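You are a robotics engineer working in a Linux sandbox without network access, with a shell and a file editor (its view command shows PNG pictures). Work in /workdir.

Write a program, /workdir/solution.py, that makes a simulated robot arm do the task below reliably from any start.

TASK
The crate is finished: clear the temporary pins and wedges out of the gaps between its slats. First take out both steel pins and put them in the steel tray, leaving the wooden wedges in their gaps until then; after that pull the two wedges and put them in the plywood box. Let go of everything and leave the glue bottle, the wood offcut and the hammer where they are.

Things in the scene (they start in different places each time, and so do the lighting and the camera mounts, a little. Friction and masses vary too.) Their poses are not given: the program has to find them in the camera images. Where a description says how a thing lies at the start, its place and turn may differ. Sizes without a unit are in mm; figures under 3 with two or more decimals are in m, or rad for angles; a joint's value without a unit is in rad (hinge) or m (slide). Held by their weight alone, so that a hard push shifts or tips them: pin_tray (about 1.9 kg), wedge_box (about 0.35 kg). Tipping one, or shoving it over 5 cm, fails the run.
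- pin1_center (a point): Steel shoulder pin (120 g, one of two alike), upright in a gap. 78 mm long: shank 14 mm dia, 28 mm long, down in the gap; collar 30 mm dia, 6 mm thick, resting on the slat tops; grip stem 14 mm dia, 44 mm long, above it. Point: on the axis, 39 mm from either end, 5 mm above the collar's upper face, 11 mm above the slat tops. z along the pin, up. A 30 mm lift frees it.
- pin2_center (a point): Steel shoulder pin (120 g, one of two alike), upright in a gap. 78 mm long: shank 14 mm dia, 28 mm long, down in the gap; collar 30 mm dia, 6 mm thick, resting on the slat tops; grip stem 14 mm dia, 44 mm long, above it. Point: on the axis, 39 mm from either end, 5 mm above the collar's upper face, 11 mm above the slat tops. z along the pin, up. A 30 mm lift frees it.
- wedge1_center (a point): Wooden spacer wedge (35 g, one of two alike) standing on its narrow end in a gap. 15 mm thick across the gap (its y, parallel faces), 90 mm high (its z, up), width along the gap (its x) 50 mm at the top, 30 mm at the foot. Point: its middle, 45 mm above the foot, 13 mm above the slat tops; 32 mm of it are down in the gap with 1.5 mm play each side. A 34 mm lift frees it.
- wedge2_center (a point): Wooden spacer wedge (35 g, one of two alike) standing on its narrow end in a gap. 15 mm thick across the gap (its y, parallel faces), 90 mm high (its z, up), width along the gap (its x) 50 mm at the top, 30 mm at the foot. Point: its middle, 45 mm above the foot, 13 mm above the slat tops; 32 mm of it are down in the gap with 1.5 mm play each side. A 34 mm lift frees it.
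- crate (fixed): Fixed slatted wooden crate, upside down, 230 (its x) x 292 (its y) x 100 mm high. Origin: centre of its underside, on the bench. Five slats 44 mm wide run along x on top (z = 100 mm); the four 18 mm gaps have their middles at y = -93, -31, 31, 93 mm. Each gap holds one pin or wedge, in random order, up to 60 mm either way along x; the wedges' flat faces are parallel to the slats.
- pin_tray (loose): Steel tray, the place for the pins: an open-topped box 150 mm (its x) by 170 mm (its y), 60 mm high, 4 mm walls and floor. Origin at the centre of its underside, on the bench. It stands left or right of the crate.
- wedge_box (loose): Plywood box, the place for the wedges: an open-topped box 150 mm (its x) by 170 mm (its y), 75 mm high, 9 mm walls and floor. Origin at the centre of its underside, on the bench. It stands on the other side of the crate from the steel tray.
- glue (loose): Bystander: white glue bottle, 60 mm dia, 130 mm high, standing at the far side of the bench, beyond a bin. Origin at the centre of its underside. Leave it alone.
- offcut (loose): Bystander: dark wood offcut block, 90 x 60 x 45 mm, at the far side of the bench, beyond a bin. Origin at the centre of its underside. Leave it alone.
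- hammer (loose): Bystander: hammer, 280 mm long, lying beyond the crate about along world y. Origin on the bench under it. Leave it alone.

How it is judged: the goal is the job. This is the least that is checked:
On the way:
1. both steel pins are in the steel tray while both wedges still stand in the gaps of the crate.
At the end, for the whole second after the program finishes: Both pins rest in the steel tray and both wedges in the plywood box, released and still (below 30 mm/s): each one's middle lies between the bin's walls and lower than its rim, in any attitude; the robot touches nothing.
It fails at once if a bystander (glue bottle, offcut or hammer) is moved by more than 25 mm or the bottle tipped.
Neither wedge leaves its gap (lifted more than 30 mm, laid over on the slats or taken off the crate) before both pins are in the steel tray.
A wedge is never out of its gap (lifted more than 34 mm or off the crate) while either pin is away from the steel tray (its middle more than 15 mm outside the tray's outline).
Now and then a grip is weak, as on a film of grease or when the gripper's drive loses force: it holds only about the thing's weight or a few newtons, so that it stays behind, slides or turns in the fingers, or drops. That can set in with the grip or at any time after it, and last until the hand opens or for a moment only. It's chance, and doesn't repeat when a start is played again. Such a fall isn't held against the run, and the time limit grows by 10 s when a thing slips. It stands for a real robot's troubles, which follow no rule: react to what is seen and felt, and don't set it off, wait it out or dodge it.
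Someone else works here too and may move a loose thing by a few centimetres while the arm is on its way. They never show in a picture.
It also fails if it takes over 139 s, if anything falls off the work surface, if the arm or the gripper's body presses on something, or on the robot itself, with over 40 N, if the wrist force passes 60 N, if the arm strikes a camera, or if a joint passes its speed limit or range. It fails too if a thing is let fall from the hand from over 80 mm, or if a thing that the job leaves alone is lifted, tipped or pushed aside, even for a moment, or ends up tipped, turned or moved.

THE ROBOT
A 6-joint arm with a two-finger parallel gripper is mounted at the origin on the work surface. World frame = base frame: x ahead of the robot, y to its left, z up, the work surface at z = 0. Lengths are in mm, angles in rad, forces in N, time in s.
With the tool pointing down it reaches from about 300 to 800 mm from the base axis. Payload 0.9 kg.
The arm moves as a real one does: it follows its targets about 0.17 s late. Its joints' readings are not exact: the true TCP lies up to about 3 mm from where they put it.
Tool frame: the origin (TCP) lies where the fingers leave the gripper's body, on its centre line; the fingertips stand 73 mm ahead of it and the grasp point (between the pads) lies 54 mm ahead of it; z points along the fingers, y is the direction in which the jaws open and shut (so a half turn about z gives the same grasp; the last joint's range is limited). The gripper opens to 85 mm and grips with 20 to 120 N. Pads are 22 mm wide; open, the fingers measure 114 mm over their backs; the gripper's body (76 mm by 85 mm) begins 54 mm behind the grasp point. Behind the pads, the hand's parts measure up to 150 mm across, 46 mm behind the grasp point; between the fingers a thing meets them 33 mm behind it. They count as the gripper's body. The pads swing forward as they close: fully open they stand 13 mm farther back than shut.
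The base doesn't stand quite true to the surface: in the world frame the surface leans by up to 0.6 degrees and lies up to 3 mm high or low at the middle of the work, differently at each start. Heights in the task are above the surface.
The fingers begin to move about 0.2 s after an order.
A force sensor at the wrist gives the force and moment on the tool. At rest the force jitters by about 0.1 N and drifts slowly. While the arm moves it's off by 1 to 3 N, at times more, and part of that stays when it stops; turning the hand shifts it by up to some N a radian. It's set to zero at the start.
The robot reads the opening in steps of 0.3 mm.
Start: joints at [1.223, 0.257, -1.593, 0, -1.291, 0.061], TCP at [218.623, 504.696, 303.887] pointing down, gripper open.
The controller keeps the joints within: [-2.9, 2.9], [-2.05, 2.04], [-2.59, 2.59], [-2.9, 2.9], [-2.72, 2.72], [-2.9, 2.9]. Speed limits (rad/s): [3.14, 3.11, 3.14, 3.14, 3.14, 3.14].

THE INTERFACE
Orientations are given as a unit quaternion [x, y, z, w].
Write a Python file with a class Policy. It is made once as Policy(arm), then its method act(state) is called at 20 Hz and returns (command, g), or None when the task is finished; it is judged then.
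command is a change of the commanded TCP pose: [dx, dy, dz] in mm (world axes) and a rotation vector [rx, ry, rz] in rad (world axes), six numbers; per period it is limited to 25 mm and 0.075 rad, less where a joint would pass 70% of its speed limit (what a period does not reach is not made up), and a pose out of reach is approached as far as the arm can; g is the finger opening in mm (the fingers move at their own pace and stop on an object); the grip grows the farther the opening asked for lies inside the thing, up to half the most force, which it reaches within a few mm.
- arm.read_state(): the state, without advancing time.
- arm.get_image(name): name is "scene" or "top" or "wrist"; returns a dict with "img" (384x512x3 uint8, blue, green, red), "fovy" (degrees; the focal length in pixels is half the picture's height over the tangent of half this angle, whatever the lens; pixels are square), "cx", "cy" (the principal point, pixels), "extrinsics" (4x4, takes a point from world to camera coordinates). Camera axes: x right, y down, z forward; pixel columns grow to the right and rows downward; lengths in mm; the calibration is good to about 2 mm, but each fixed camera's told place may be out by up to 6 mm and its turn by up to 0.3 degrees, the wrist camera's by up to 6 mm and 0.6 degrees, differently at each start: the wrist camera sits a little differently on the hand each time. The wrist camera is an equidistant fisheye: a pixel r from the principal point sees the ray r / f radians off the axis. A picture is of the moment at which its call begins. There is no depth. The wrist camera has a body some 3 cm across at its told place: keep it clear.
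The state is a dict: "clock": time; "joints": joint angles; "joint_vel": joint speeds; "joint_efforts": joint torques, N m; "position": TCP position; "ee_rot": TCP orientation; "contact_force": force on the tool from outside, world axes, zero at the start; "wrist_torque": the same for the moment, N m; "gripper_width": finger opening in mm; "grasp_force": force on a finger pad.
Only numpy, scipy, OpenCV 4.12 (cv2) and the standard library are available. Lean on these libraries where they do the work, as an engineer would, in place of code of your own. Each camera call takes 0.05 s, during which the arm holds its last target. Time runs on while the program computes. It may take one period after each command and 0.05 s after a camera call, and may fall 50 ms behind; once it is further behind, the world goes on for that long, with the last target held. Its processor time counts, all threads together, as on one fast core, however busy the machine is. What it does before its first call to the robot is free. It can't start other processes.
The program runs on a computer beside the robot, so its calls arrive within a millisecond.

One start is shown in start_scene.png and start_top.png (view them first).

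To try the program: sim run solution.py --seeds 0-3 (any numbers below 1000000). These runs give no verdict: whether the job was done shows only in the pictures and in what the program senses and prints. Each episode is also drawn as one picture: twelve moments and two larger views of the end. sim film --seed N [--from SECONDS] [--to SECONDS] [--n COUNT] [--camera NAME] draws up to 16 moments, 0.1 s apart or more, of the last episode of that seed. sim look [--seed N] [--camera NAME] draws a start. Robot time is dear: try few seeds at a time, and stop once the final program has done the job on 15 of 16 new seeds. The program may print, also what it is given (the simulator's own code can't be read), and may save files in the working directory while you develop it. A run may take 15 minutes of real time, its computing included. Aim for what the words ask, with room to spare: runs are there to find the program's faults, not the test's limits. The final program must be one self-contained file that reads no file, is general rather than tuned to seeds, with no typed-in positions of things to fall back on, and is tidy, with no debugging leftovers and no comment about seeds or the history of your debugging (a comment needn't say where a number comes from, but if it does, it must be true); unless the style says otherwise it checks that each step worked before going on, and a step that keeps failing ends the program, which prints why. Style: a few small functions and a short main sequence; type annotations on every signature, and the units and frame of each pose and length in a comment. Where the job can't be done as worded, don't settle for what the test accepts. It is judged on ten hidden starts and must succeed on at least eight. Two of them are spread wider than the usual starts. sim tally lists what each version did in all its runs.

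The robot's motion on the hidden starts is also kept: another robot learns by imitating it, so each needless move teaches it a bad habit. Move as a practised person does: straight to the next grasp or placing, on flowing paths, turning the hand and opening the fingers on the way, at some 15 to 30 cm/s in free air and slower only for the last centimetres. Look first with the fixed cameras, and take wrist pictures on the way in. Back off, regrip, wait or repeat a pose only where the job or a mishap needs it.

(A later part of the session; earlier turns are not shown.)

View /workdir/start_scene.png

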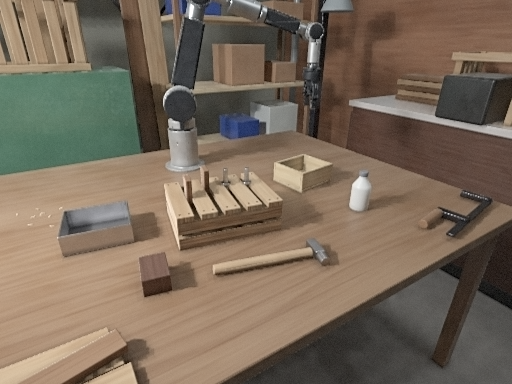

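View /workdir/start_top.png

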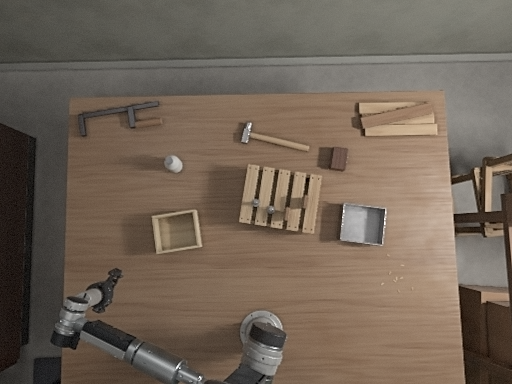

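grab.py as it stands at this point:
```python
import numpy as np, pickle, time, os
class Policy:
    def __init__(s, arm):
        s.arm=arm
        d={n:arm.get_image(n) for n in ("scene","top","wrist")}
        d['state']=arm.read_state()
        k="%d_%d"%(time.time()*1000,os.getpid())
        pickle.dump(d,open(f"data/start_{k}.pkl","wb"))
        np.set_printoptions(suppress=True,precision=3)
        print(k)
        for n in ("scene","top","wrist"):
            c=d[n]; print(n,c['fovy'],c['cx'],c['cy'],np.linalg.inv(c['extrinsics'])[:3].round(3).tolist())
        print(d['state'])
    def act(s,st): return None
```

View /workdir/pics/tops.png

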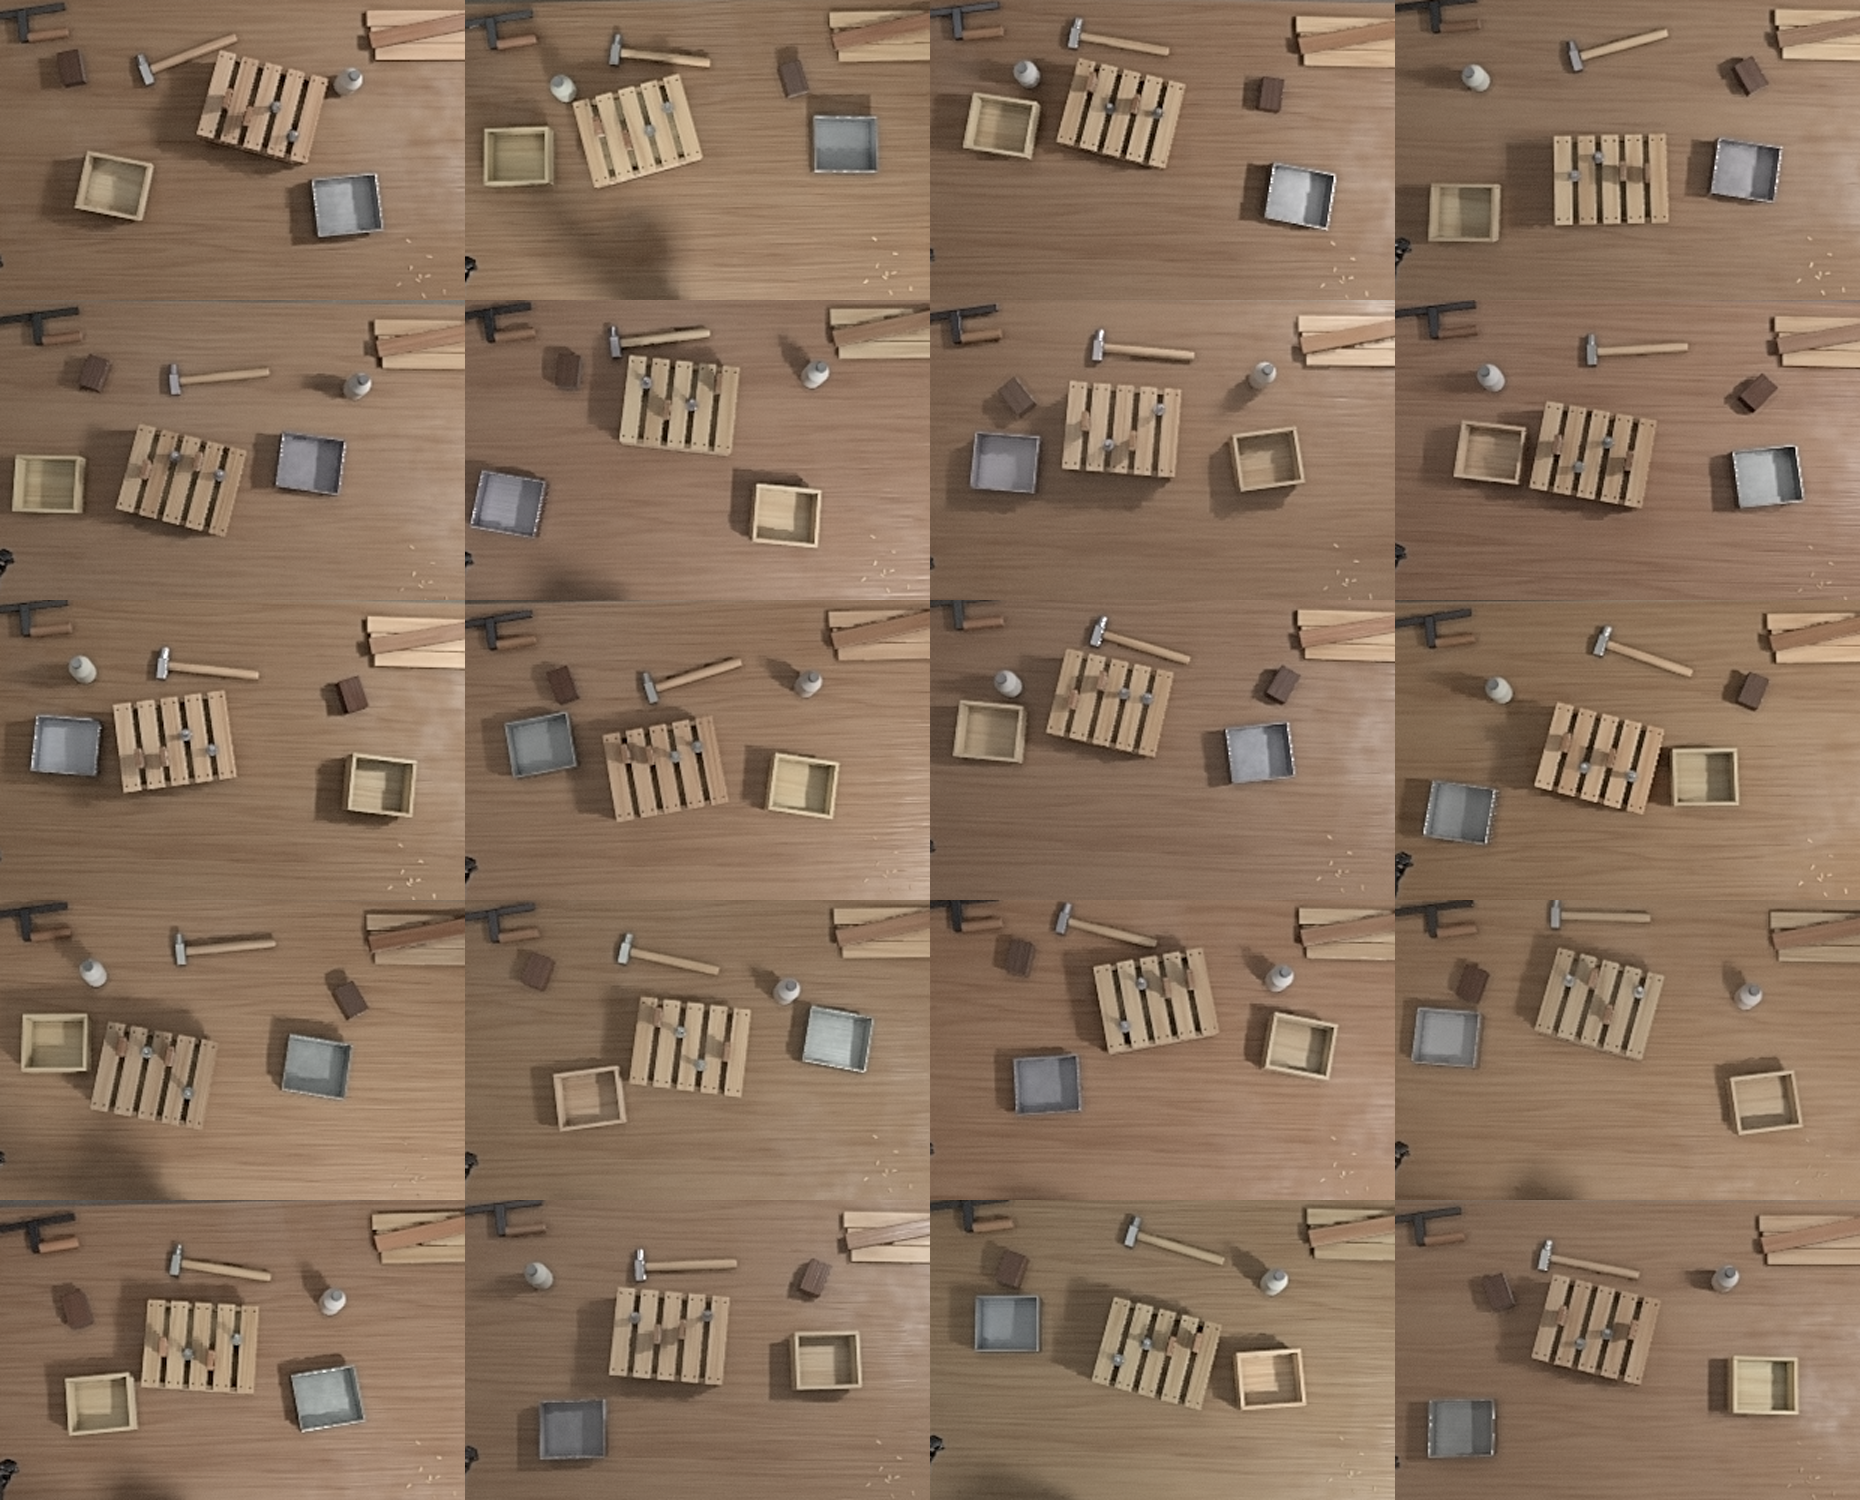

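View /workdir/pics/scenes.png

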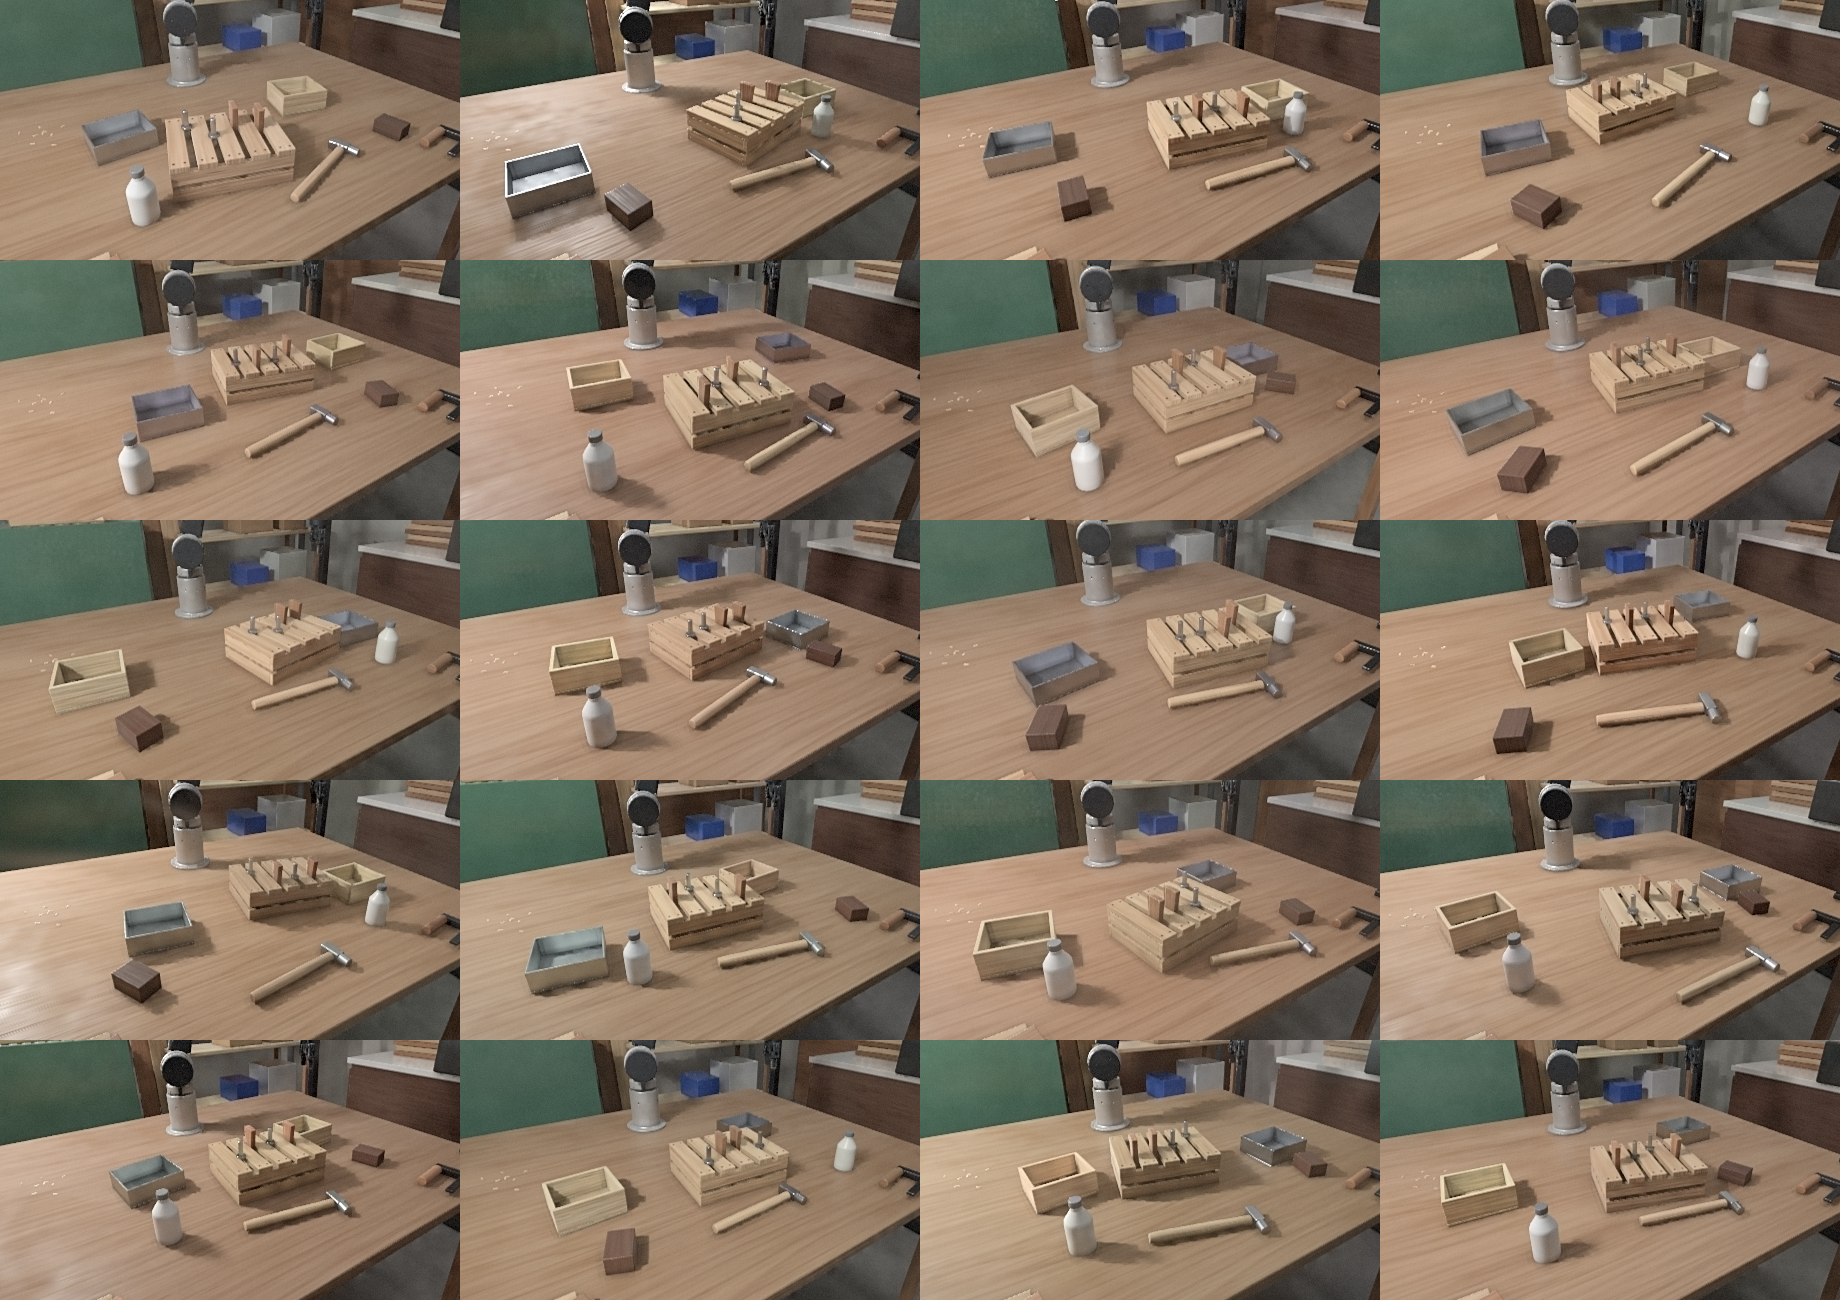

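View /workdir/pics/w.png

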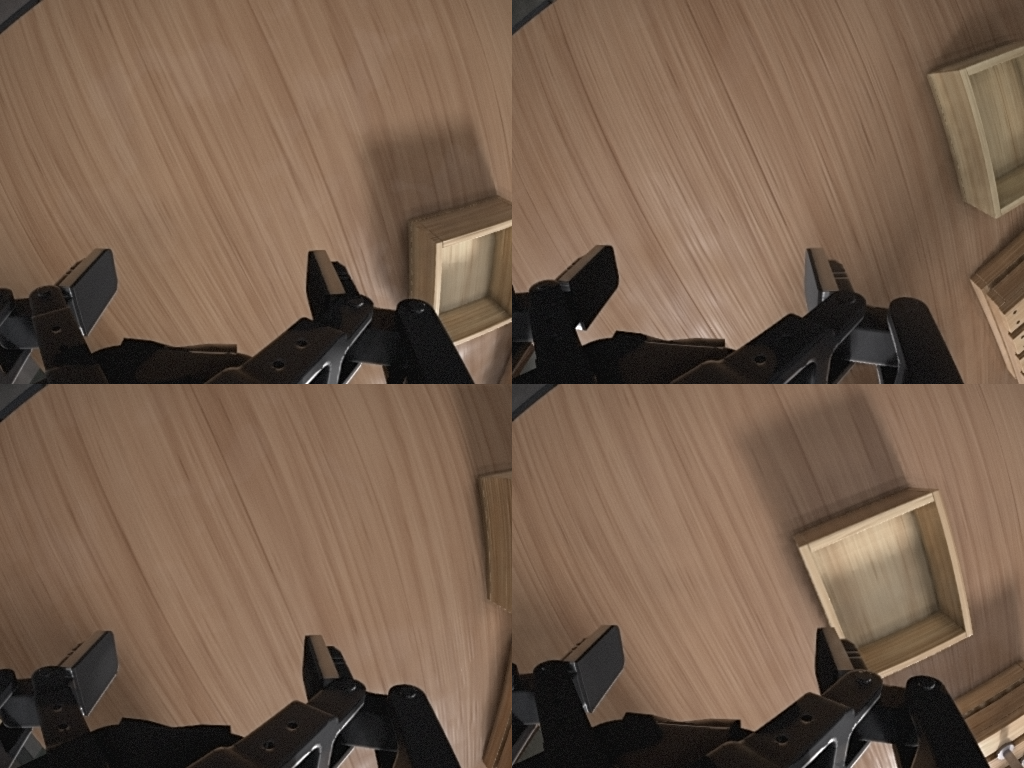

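```bash
cd /workdir; cat > p1.py <<'E'
import numpy as np, cv2, pickle, time
cv2.setNumThreads(1)
class View:
    def __init__(s,shot,fish=False):
        s.img=shot['img']; s.fish=fish
        s.f=192/np.tan(np.radians(shot['fovy'])/2); s.c=np.array([shot['cx'],shot['cy']])
        E=np.array(shot['extrinsics']); s.R=E[:3,:3]; s.eye=-s.R.T@E[:3,3]
    def project(s,p):
        q=(p-s.eye)@s.R.T
        if s.fish:
            r=np.hypot(q[...,0],q[...,1])+1e-9; k=np.arctan2(r,q[...,2])/r
        else: k=1/q[...,2]
        return q[...,:2]*k[...,None]*s.f+s.c
    def plan(s,c,half,step):
        xs=np.arange(-half[0],half[0]+1)*step+c[0]; ys=np.arange(-half[1],half[1]+1)*step+c[1]
        X,Y=np.meshgrid(xs,ys); P=np.dstack([X,Y,np.full_like(X,c[2])])
        return cv2.remap(s.img,s.project(P).astype(np.float32),None,cv2.INTER_LINEAR,borderMode=cv2.BORDER_REPLICATE)
def rect(a,b,y=0): return np.array([[-a,-b],[a,-b],[a,b],[-a,b]])/2+[0,y]
CRATE=[rect(230,44,y) for y in (-124,-62,0,62,124)]
BOX=[rect(150,170),rect(132,152)]; TRAY=[rect(150,170),rect(142,162)]
def field(img):
    g=np.log(img.astype(np.float32)+10)
    gx=cv2.Sobel(g,-1,1,0); gy=cv2.Sobel(g,-1,0,1)
    xx,yy,xy=(gx*gx).sum(2),(gy*gy).sum(2),(gx*gy).sum(2)
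    return np.dstack([xx-yy,2*xy])/(xx+yy+0.5)[...,None]
def match(v,polys,c,span,yaws,step):
    P=[];A=[]
    for p in polys:
        for a,b in zip(p,np.roll(p,-1,0)):
            n=int(np.linalg.norm(b-a)/step*2); P.append(np.linspace(a,b,n)); A.append(np.full(n,np.arctan2(*(b-a)[::-1])))
    P=np.vstack(P);A=np.hstack(A); r=int(np.linalg.norm(P,axis=1).max()/step)+1
    h=(np.array(span)/step).astype(int)
    F=field(v.plan(np.array(c,float),h+r,step)); best=(-9,)
    for y in yaws:
        R=np.array([[np.cos(y),-np.sin(y)],[np.sin(y),np.cos(y)]]); q=np.rint(P@R.T/step).astype(int)+r
        T=np.zeros((2*r+1,2*r+1,2),np.float32); np.add.at(T,(q[:,1],q[:,0]),-np.c_[np.cos(2*(A+y)),np.sin(2*(A+y))]/len(A))
        _,m,_,l=cv2.minMaxLoc(cv2.matchTemplate(F,T,cv2.TM_CCORR))
        best=max(best,(m,c[0]+(l[0]-h[0])*step,c[1]+(l[1]-h[1])*step,y))
    return best
if __name__=="__main__":
  L=[]
  for i in range(20):
    d=pickle.load(open(f"data/s{i}.pkl","rb")); v=View(d['top']); t=time.time()
    im=cv2.resize(v.img,None,fx=3,fy=3); out=[]
    for M,z in((CRATE,100),(TRAY,60),(BOX,75)):
      for cy in ([0] if M is CRATE else [out[0][2]+400,out[0][2]-400]):
        b=match(v,M,(530,cy,z),(220,200),np.arange(-.6,.61,.06),4.)
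        b=match(v,M,(b[1],b[2],z),(8,8),b[3]+np.arange(-.06,.061,.015),2.); out.append(b)
    print(i,np.round(out,2).tolist(),round(time.time()-t,2))
E
python3 p1.py
```

```text
0 [[0.76, 650.0, -130.0, -0.27], [0.72, 444.0, 270.0, -0.21], [0.69, 394.0, -344.0, 0.09], [0.69, 448.0, 264.0, -0.21], [0.56, 394.0, -346.0, 0.09]] 0.36
1 [[0.73, 584.0, 124.0, 0.25], [0.68, 534.0, 456.0, 0.01], [0.65, 546.0, -428.0, -0.03], [0.77, 528.0, 448.0, 0.01], [0.6, 540.0, -426.0, -0.03]] 0.36
2 [[0.78, 638.0, 60.0, -0.23], [0.71, 602.0, 394.0, -0.14], [0.65, 428.0, -416.0, -0.17], [0.71, 604.0, 384.0, -0.14], [0.59, 428.0, -416.0, -0.18]] 0.35
3 [[0.83, 440.0, 16.0, 0.04], [0.7, 342.0, 410.0, 0.01], [0.7, 472.0, -340.0, -0.14], [0.66, 344.0, 406.0, 0.01], [0.56, 468.0, -330.0, -0.12]] 0.34
4 [[0.73, 458.0, 100.0, -0.24], [0.7, 442.0, 470.0, -0.0], [0.71, 506.0, -238.0, -0.14], [0.69, 444.0, 462.0, -0.0], [0.63, 502.0, -230.0, -0.14]] 0.35
5 [[0.75, 644.0, -2.0, -0.12], [0.6, 398.0, 456.0, -0.2], [0.72, 354.0, -276.0, -0.12], [0.55, 392.0, 448.0, -0.2], [0.79, 352.0, -276.0, -0.11]] 0.34
6 [[0.76, 596.0, 52.0, -0.06], [0.66, 504.0, 366.0, -0.08], [0.68, 518.0, -332.0, 0.13], [0.58, 508.0, 360.0, -0.08], [0.81, 524.0, -334.0, 0.15]] 0.34
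7 [[0.78, 520.0, 60.0, -0.15], [0.69, 518.0, 340.0, -0.09], [0.66, 478.0, -394.0, 0.12], [0.74, 520.0, 334.0, -0.09], [0.56, 478.0, -396.0, 0.13]] 0.33
8 [[0.79, 554.0, 94.0, 0.16], [0.62, 538.0, 378.0, -0.06], [0.71, 452.0, -454.0, -0.09], [0.59, 532.0, 370.0, -0.05], [0.78, 454.0, -454.0, -0.11]] 0.32
9 [[0.75, 496.0, 44.0, 0.15], [0.58, 572.0, 380.0, 0.16], [0.68, 446.0, -318.0, -0.18], [0.62, 570.0, 374.0, 0.16], [0.8, 442.0, -320.0, -0.18]] 0.31
10 [[0.73, 636.0, 88.0, -0.2], [0.69, 554.0, 420.0, -0.06], [0.62, 516.0, -314.0, 0.13], [0.68, 556.0, 412.0, -0.08], [0.49, 514.0, -304.0, 0.13]] 0.31
11 [[0.77, 510.0, 44.0, -0.26], [0.53, 370.0, 422.0, -0.15], [0.74, 462.0, -230.0, -0.0], [0.54, 368.0, 414.0, -0.15], [0.81, 458.0, -234.0, 0.01]] 0.31
12 [[0.7, 468.0, 156.0, -0.18], [0.72, 562.0, 430.0, 0.01], [0.72, 498.0, -268.0, -0.17], [0.7, 554.0, 424.0, 0.01], [0.57, 494.0, -260.0, -0.17]] 0.31
13 [[0.79, 542.0, -18.0, -0.14], [0.73, 416.0, 260.0, 0.12], [0.63, 556.0, -410.0, -0.2], [0.7, 410.0, 250.0, 0.12], [0.57, 560.0, -412.0, -0.2]] 0.31
14 [[0.74, 644.0, -26.0, 0.21], [0.64, 420.0, 260.0, 0.07], [0.72, 542.0, -414.0, -0.17], [0.54, 418.0, 252.0, 0.09], [0.79, 534.0, -414.0, -0.17]] 0.3
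15 [[0.73, 644.0, 50.0, -0.26], [0.55, 552.0, 468.0, -0.06], [0.7, 394.0, -390.0, 0.13], [0.51, 550.0, 458.0, -0.06], [0.79, 392.0, -388.0, 0.13]] 0.31
16 [[0.75, 554.0, 50.0, -0.09], [0.72, 414.0, 330.0, 0.06], [0.73, 416.0, -280.0, 0.13], [0.67, 408.0, 330.0, 0.06], [0.58, 410.0, -274.0, 0.15]] 0.32
17 [[0.79, 556.0, 54.0, -0.08], [0.58, 308.0, 308.0, 0.06], [0.7, 500.0, -362.0, 0.04], [0.54, 310.0, 300.0, 0.03], [0.8, 502.0, -362.0, 0.04]] 0.31
18 [[0.76, 506.0, -12.0, -0.24], [0.67, 580.0, 396.0, 0.03], [0.71, 448.0, -314.0, 0.09], [0.61, 578.0, 390.0, 0.03], [0.77, 446.0, -314.0, 0.09]] 0.31
19 [[0.73, 600.0, 34.0, -0.24], [0.48, 338.0, 392.0, 0.01], [0.67, 454.0, -410.0, -0.02], [0.42, 342.0, 382.0, 0.06], [0.73, 454.0, -410.0, -0.03]] 0.31
```

```bash
cd /workdir; cat > p2.py <<'E'
from p1 import *
L=[]
for i in range(20):
    d=pickle.load(open(f"data/s{i}.pkl","rb")); v=View(d['top'])
    b=match(v,CRATE,(530,0,100),(220,250),np.arange(-.6,.61,.06),4.)
    b=match(v,CRATE,(b[1],b[2],100),(8,8),b[3]+np.arange(-.06,.061,.01),2.)
    X,Y=np.meshgrid(np.arange(-120,120.),np.arange(-150,150.)); c,s=np.cos(b[3]),np.sin(b[3])
    P=np.dstack([b[1]+c*X-s*Y,b[2]+s*X+c*Y,X*0+100])
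    L.append(cv2.remap(v.img,v.project(P).astype(np.float32),None,cv2.INTER_CUBIC))
L.append(L[0]*0)
cv2.imwrite('pics/a.png',np.vstack([np.hstack(L[i:i+7]) for i in range(0,21,7)]))
E
python3 p2.py
cat > probe.py <<'E'
exec(open('/workdir/p1.py').read().split('if __name__')[0])
from scipy.spatial.transform import Rotation as Ro
import os
class Policy:
    def __init__(s,arm):
        s.arm=arm; s.g=s.main(); s.log=[]; s.shots=[]
    def act(s,st):
        s.st=st; s.log.append(st); return next(s.g,None)
    def go(s,p,yaw,T,g):
        n=int(T*20); p0=s.p.copy(); y0=s.yaw
        for k in range(1,n+1):
            u=k/n; u=u*u*(3-2*u); q=p0+(np.array(p)-p0)*u; y=y0+(yaw-y0)*u
            d=np.r_[q-s.p,0,0,y-s.yaw]; s.p=q; s.yaw=y; s.st['cmd']=np.r_[q,y,g]; yield d,g
    def snap(s,*names):
        s.shots.append(dict(state=s.st,**{n:s.arm.get_image(n) for n in names}))
    def main(s):
        s.snap('wrist','top','scene'); v=View(s.shots[0]['top'])
        b=match(v,CRATE,(530,0,100),(220,250),np.arange(-.6,.61,.06),4.)
        b=match(v,CRATE,(b[1],b[2],100),(8,8),b[3]+np.arange(-.06,.061,.01),2.)
        s.p=np.array(s.st['position']); R=Ro.from_quat(s.st['ee_rot']).as_matrix(); s.yaw=np.arctan2(R[1,0],R[0,0])
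        yield from s.go([b[1],b[2],300],b[3],2.5,40)
        s.snap('wrist')
        yield from s.go([b[1],b[2],300],b[3],.4,40)
        s.snap('wrist','top','scene')
        yield from s.go([b[1]-20,b[2],250],b[3],.9,0)
        s.snap('wrist')
        k=os.getpid(); print(k); pickle.dump((s.log,s.shots,b),open(f'data/start_{k}.pkl','wb'))
E
cat > ren.py <<'E'
import re,os,sys
t=open('out.txt').read()
for s,k in re.findall(r"seed (\d+):.*?printed:\s+(\S+)",t,re.S): os.rename(f"data/start_{k}.pkl",f"data/{sys.argv[1]}{s}.pkl")
E
sim run probe.py --seeds 0-5 | tee out.txt; python3 ren.py p
python3 - <<'E'
import pickle,cv2,numpy as np
D=[pickle.load(open(f"data/p{i}.pkl","rb")) for i in range(6)]
cv2.imwrite('pics/w.png',np.vstack([np.hstack([d[1][2]['wrist']['img'],d[1][3]['wrist']['img'],e[1][2]['wrist']['img'],e[1][3]['wrist']['img']]) for d,e in zip(D[::2],D[1::2])]+[np.hstack([D[i][1][2][n]['img'] for i in (0,3) for n in('top','scene')])]))
np.set_printoptions(suppress=True,precision=1,linewidth=200)
for s in D[0][0][:-1]: print(round(s['clock'],2),s['position'],s['cmd'],s['gripper_width'],s['contact_force'],s['grasp_force'])
E
```

View /workdir/pics/a.png

View /workdir/pics/w.png

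```text
seed 0: ran (5.56 s, 0.06 s of it while the program computed)
  peaks (forces smoothed over 0.04 s; joint_speed as a share of its limit): {'wrist_N': 0.67, 'joint_speed': 0.31}
  printed:
    3485
seed 1: ran (5.57 s, 0.07 s of it while the program computed)
  peaks (forces smoothed over 0.04 s; joint_speed as a share of its limit): {'wrist_N': 0.52, 'joint_speed': 0.2}
  printed:
    3486
seed 2: ran (5.57 s, 0.07 s of it while the program computed)
  peaks (forces smoothed over 0.04 s; joint_speed as a share of its limit): {'wrist_N': 0.58, 'joint_speed': 0.23}
  printed:
    3488
seed 3: ran (5.57 s, 0.07 s of it while the program computed)
  peaks (forces smoothed over 0.04 s; joint_speed as a share of its limit): {'wrist_N': 0.53, 'joint_speed': 0.24}
  printed:
    3489
seed 4: ran (5.57 s, 0.07 s of it while the program computed)
  peaks (forces smoothed over 0.04 s; joint_speed as a share of its limit): {'wrist_N': 0.53, 'joint_speed': 0.19}
  printed:
    4628
seed 5: ran (5.57 s, 0.07 s of it while the program computed)
  peaks (forces smoothed over 0.04 s; joint_speed as a share of its limit): {'wrist_N': 0.61, 'joint_speed': 0.25}
  printed:
    4656
seed 0 drawn, picture: /workdir/pics/film_26_0.png
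seed 1 drawn, picture: /workdir/pics/film_26_1.png
seed 2 drawn, picture: /workdir/pics/film_26_2.png
seed 3 drawn, picture: /workdir/pics/film_26_3.png
seed 4 drawn, picture: /workdir/pics/film_26_4.png
seed 5 drawn, picture: /workdir/pics/film_26_5.png
6 run
0.0 [218.5 504.5 303.3] [219.  503.7 303.3   1.2  40. ] 85.48400000000001 [0. 0. 0.] 0.0
0.26 [218.5 504.5 303.3] [220.5 501.5 303.3   1.2  40. ] 85.48400000000001 [-0.   0.1  0. ] 0.0
0.31 [218.5 504.5 303.3] [223.  497.9 303.3   1.1  40. ] 85.48400000000001 [ 0. -0. -0.] 0.0
0.36 [218.6 504.5 303.3] [226.4 493.  303.3   1.1  40. ] 85.48400000000001 [-0.3  0.1  0.1] 0.0
0.41 [219.1 503.8 303.2] [230.6 486.7 303.2   1.1  40. ] 85.48400000000001 [-0.6  0.6  0.3] 0.0
0.46 [220.4 501.5 302.8] [235.7 479.3 303.2   1.1  40. ] 79.804 [-0.4  0.6  0.1] 0.0
0.51 [222.7 497.8 302.6] [241.5 470.7 303.2   1.1  40. ] 73.272 [-0.7  0.9 -0.2] 0.0
0.56 [226.1 492.9 302.6] [248.1 461.  303.1   1.1  40. ] 66.17200000000001 [-0.7  1.1 -0.6] 0.0
0.61 [230.4 486.7 302.9] [255.4 450.2 303.1   1.   40. ] 59.07200000000001 [-0.9  0.7 -0. ] 0.0
0.66 [235.6 479.4 303.2] [263.4 438.5 303.    1.   40. ] 51.688 [-0.6  0.8  0.1] 0.0
0.71 [241.6 470.9 303.4] [272.  425.9 302.9   1.   40. ] 44.02 [-1.1  0.1  0.4] 0.0
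0.76 [248.2 461.4 303.6] [281.2 412.4 302.9   1.   40. ] 40.044000000000004 [-1.6 -0.5  0.8] 0.0
0.81 [255.4 450.9 303.6] [290.9 398.1 302.8   0.9  40. ] 40.044000000000004 [-1.1  0.2 -0.2] 0.0
0.86 [263.3 439.5 303.7] [301.1 383.1 302.7   0.9  40. ] 40.044000000000004 [ 0.3 -0.7 -0.1] 0.0
0.91 [271.7 427.2 303.7] [311.7 367.4 302.6   0.9  40. ] 40.044000000000004 [-0.2 -0.1 -0.8] 0.0
0.96 [280.8 414.  303.7] [322.8 351.2 302.5   0.8  40. ] 40.044000000000004 [-0.8 -0.4 -0.3] 0.0
1.01 [290.4 400.1 303.7] [334.2 334.3 302.4   0.8  40. ] 40.044000000000004 [ 0.6  0.6 -0.4] 0.0
1.06 [300.5 385.4 303.7] [346.  317.  302.4   0.7  40. ] 40.044000000000004 [ 0.  1. -0.] 0.0
1.11 [311.1 370.  303.7] [358.1 299.3 302.3   0.7  40. ] 40.044000000000004 [ 0.4  0.6 -0.1] 0.0
1.16 [322.1 354.  303.7] [370.4 281.1 302.2   0.7  40. ] 40.044000000000004 [ 0.7  0.4 -0.1] 0.0
1.21 [333.5 337.4 303.6] [382.9 262.7 302.1   0.6  40. ] 40.044000000000004 [ 1.2  1.1 -0.4] 0.0
1.26 [345.2 320.3 303.6] [395.6 244.1 302.    0.6  40. ] 40.044000000000004 [-0.1  0.1 -0.2] 0.0
1.31 [357.2 302.8 303.6] [408.4 225.2 301.9   0.5  40. ] 40.044000000000004 [-1.   0.4 -0.6] 0.0
1.36 [369.4 285.  303.6] [421.3 206.3 301.8   0.5  40. ] 40.044000000000004 [ 0.6  1.7 -1. ] 0.0
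1.41 [381.8 266.8 303.5] [434.3 187.2 301.7   0.4  40. ] 40.044000000000004 [ 0.3  0.7 -0.7] 0.0
1.46 [394.2 248.2 303.5] [447.2 168.2 301.6   0.4  40. ] 40.044000000000004 [ 1.1 -0.2 -0.6] 0.0
1.51 [406.  228.9 303.4] [460.1 149.3 301.5   0.4  40. ] 40.044000000000004 [ 1.3 -0.1 -0.7] 0.0
1.56 [418.2 209.8 303.4] [472.9 130.4 301.4   0.3  40. ] 40.044000000000004 [-0.1  0.1  0.2] 0.0
1.61 [430.9 191.  303.7] [485.6 111.8 301.3   0.3  40. ] 40.044000000000004 [0.8 0.9 0.8] 0.0
1.66 [443.9 172.2 303.8] [498.1  93.3 301.2   0.2  40. ] 40.044000000000004 [ 1.3 -0.7  0.8] 0.0
1.71 [456.9 153.5 303.8] [510.4  75.2 301.1   0.2  40. ] 40.044000000000004 [ 1.7 -0.2 -0.3] 0.0
1.76 [469.9 134.9 303.7] [522.5  57.5 301.    0.2  40. ] 40.044000000000004 [ 0.9 -0.1 -0.8] 0.0
1.81 [482.6 116.4 303.6] [534.3  40.2 300.9   0.1  40. ] 40.044000000000004 [ 0.8 -0.1 -0.8] 0.0
1.86 [495.1  98.  303.6] [545.7  23.3 300.8   0.1  40. ] 40.044000000000004 [ 2.1 -1.8 -0.3] 0.0
1.91 [507.3  79.9 303.6] [556.8   7.  300.7   0.   40. ] 40.044000000000004 [ 1.7 -1.3  0.2] 0.0
1.96 [519.3  62.1 303.5] [567.5  -8.6 300.6   0.   40. ] 40.044000000000004 [ 2.2 -2.  -0.2] 0.0
2.01 [531.   44.7 303.5] [577.7 -23.6 300.6  -0.   40. ] 40.044000000000004 [ 1.9 -1.6  0.1] 0.0
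2.06 [542.4  27.8 303.4] [587.4 -37.9 300.5  -0.1  40. ] 40.044000000000004 [ 1.6 -1.1  0.1] 0.0
2.11 [553.4  11.4 303.4] [596.5 -51.4 300.4  -0.1  40. ] 40.044000000000004 [ 1.4 -1.   0.3] 0.0
2.16 [564.   -4.4 303.3] [605.1 -64.  300.3  -0.1  40. ] 40.044000000000004 [ 0.7 -1.3 -0.5] 0.0
2.21 [574.2 -19.5 303.2] [613.1 -75.7 300.3  -0.1  40. ] 40.044000000000004 [ 0.1 -1.7  0.1] 0.0
2.26 [583.9 -34.  303.1] [620.4 -86.5 300.2  -0.2  40. ] 40.044000000000004 [ 2.  -1.1  0.7] 0.0
2.31 [593.1 -47.7 303. ] [627.  -96.2 300.2  -0.2  40. ] 40.044000000000004 [ 1.3 -0.8  0.9] 0.0
2.36 [601.6 -60.5 302.9] [ 632.9 -104.8  300.1   -0.2   40. ] 40.044000000000004 [ 1.1 -1.4 -0.3] 0.0
2.41 [609.6 -72.4 302.8] [ 637.9 -112.2  300.1   -0.2   40. ] 40.044000000000004 [ 2.1 -1.7 -0.2] 0.0
2.46 [616.9 -83.4 302.6] [ 642.2 -118.5  300.1   -0.2   40. ] 40.044000000000004 [ 1.3 -1.7 -0.4] 0.0
2.51 [623.5 -93.4 302.5] [ 645.5 -123.4  300.    -0.3   40. ] 40.044000000000004 [ 0.9 -2.4 -0.6] 0.0
2.56 [ 629.4 -102.2  302.3] [ 648.  -127.   300.    -0.3   40. ] 40.044000000000004 [ 1.5 -1.9  0.3] 0.0
2.61 [ 634.5 -109.9  302.2] [ 649.5 -129.2  300.    -0.3   40. ] 40.044000000000004 [ 1.5 -2.2 -0.3] 0.0
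2.66 [ 638.8 -116.4  302. ] [ 650.  -130.   300.    -0.3   40. ] 40.044000000000004 [ 1.7 -2.  -0.1] 0.0
2.71 [ 642.2 -121.6  301.8] [ 650.  -130.   300.    -0.3   40. ] 40.044000000000004 [ 1.5 -1.7 -0.5] 0.0
2.81 [ 646.7 -127.8  301.6] [ 650.  -130.   300.    -0.3   40. ] 40.044000000000004 [ 1.7 -2.1 -0.2] 0.0
2.86 [ 647.9 -128.9  301.4] [ 650.  -130.   300.    -0.3   40. ] 40.044000000000004 [ 1.4 -2.  -0. ] 0.0
2.91 [ 648.6 -129.3  301.3] [ 650.  -130.   300.    -0.3   40. ] 40.044000000000004 [ 1.5 -1.9 -0.1] 0.0
2.96 [ 649.1 -129.4  301.3] [ 650.  -130.   300.    -0.3   40. ] 40.044000000000004 [ 1.4 -1.5  0. ] 0.0
3.01 [ 649.4 -129.4  301.3] [ 650.  -130.   300.    -0.3   40. ] 40.044000000000004 [ 1.2 -1.7  0. ] 0.0
3.06 [ 649.6 -129.5  301.3] [ 650.  -130.   300.    -0.3   40. ] 40.044000000000004 [ 1.4 -1.6 -0. ] 0.0
3.11 [ 649.7 -129.5  301.2] [ 650.  -130.   300.    -0.3   40. ] 40.044000000000004 [ 1.5 -1.4 -0.1] 0.0
3.16 [ 649.8 -129.5  301.1] [ 649.8 -130.   299.6   -0.3    0. ] 40.044000000000004 [ 1.3 -1.6 -0.3] 0.0
3.36 [ 650.  -129.5  300.7] [ 649.3 -130.   298.3   -0.3    0. ] 40.044000000000004 [ 1.3 -1.7 -0.1] 0.0
3.41 [ 650.  -129.5  300.6] [ 648.5 -130.   296.3   -0.3    0. ] 40.044000000000004 [ 1.2 -1.7 -0.1] 0.0
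3.46 [ 650.  -129.5  300.6] [ 647.5 -130.   293.7   -0.3    0. ] 40.044000000000004 [ 1.3 -1.5  0. ] 0.0
3.51 [ 650.  -129.6  300.6] [ 646.2 -130.   290.6   -0.3    0. ] 40.044000000000004 [ 1.4 -1.6  0. ] 0.0
3.56 [ 650.  -129.5  299.8] [ 644.8 -130.   287.    -0.3    0. ] 34.08 [ 1.6 -1.8  0.3] 0.0
3.61 [ 649.5 -129.6  297.3] [ 643.3 -130.   283.2   -0.3    0. ] 26.696 [ 1.5 -1.4 -0.3] 0.0
3.66 [ 648.3 -129.7  293.7] [ 641.7 -130.   279.1   -0.3    0. ] 19.312 [ 1.1 -1.8 -0.1] 0.0
3.71 [ 646.9 -129.7  289.4] [ 640.  -130.   275.    -0.3    0. ] 11.644000000000002 [ 1.4 -2.  -0.1] 0.0
3.76 [ 645.3 -129.8  285.2] [ 638.3 -130.   270.9   -0.3    0. ] 4.26 [ 1.6 -1.7  0.1] 0.0
3.81 [ 643.7 -129.8  281.4] [ 636.7 -130.   266.8   -0.3    0. ] 0.28400000000000003 [ 1.6 -1.8 -0.4] 0.0
3.86 [ 642.  -129.8  277.9] [ 635.2 -130.   263.    -0.3    0. ] 0.0 [ 1.5 -1.6 -0.1] 0.0
3.91 [ 640.4 -129.8  274.4] [ 633.8 -130.   259.4   -0.3    0. ] 0.0 [ 1.7 -1.5 -0.2] 0.0
3.96 [ 638.8 -129.8  270.9] [ 632.5 -130.   256.3   -0.3    0. ] 0.0 [ 1.2 -1.3 -0.1] 0.0
4.01 [ 637.1 -129.8  267.4] [ 631.5 -130.   253.7   -0.3    0. ] 0.0 [ 1.3 -1.2 -0.1] 0.0
4.06 [ 635.6 -129.8  263.9] [ 630.7 -130.   251.7   -0.3    0. ] 0.0 [ 1.4 -1.7  0.4] 0.0
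4.11 [ 634.2 -129.8  260.6] [ 630.2 -130.   250.4   -0.3    0. ] 0.0 [ 1.5 -1.7  0.1] 0.0
4.16 [ 633.  -129.8  257.6] [ 630.  -130.   250.    -0.3    0. ] 0.0 [ 1.3 -2.3 -0.3] 0.0
```

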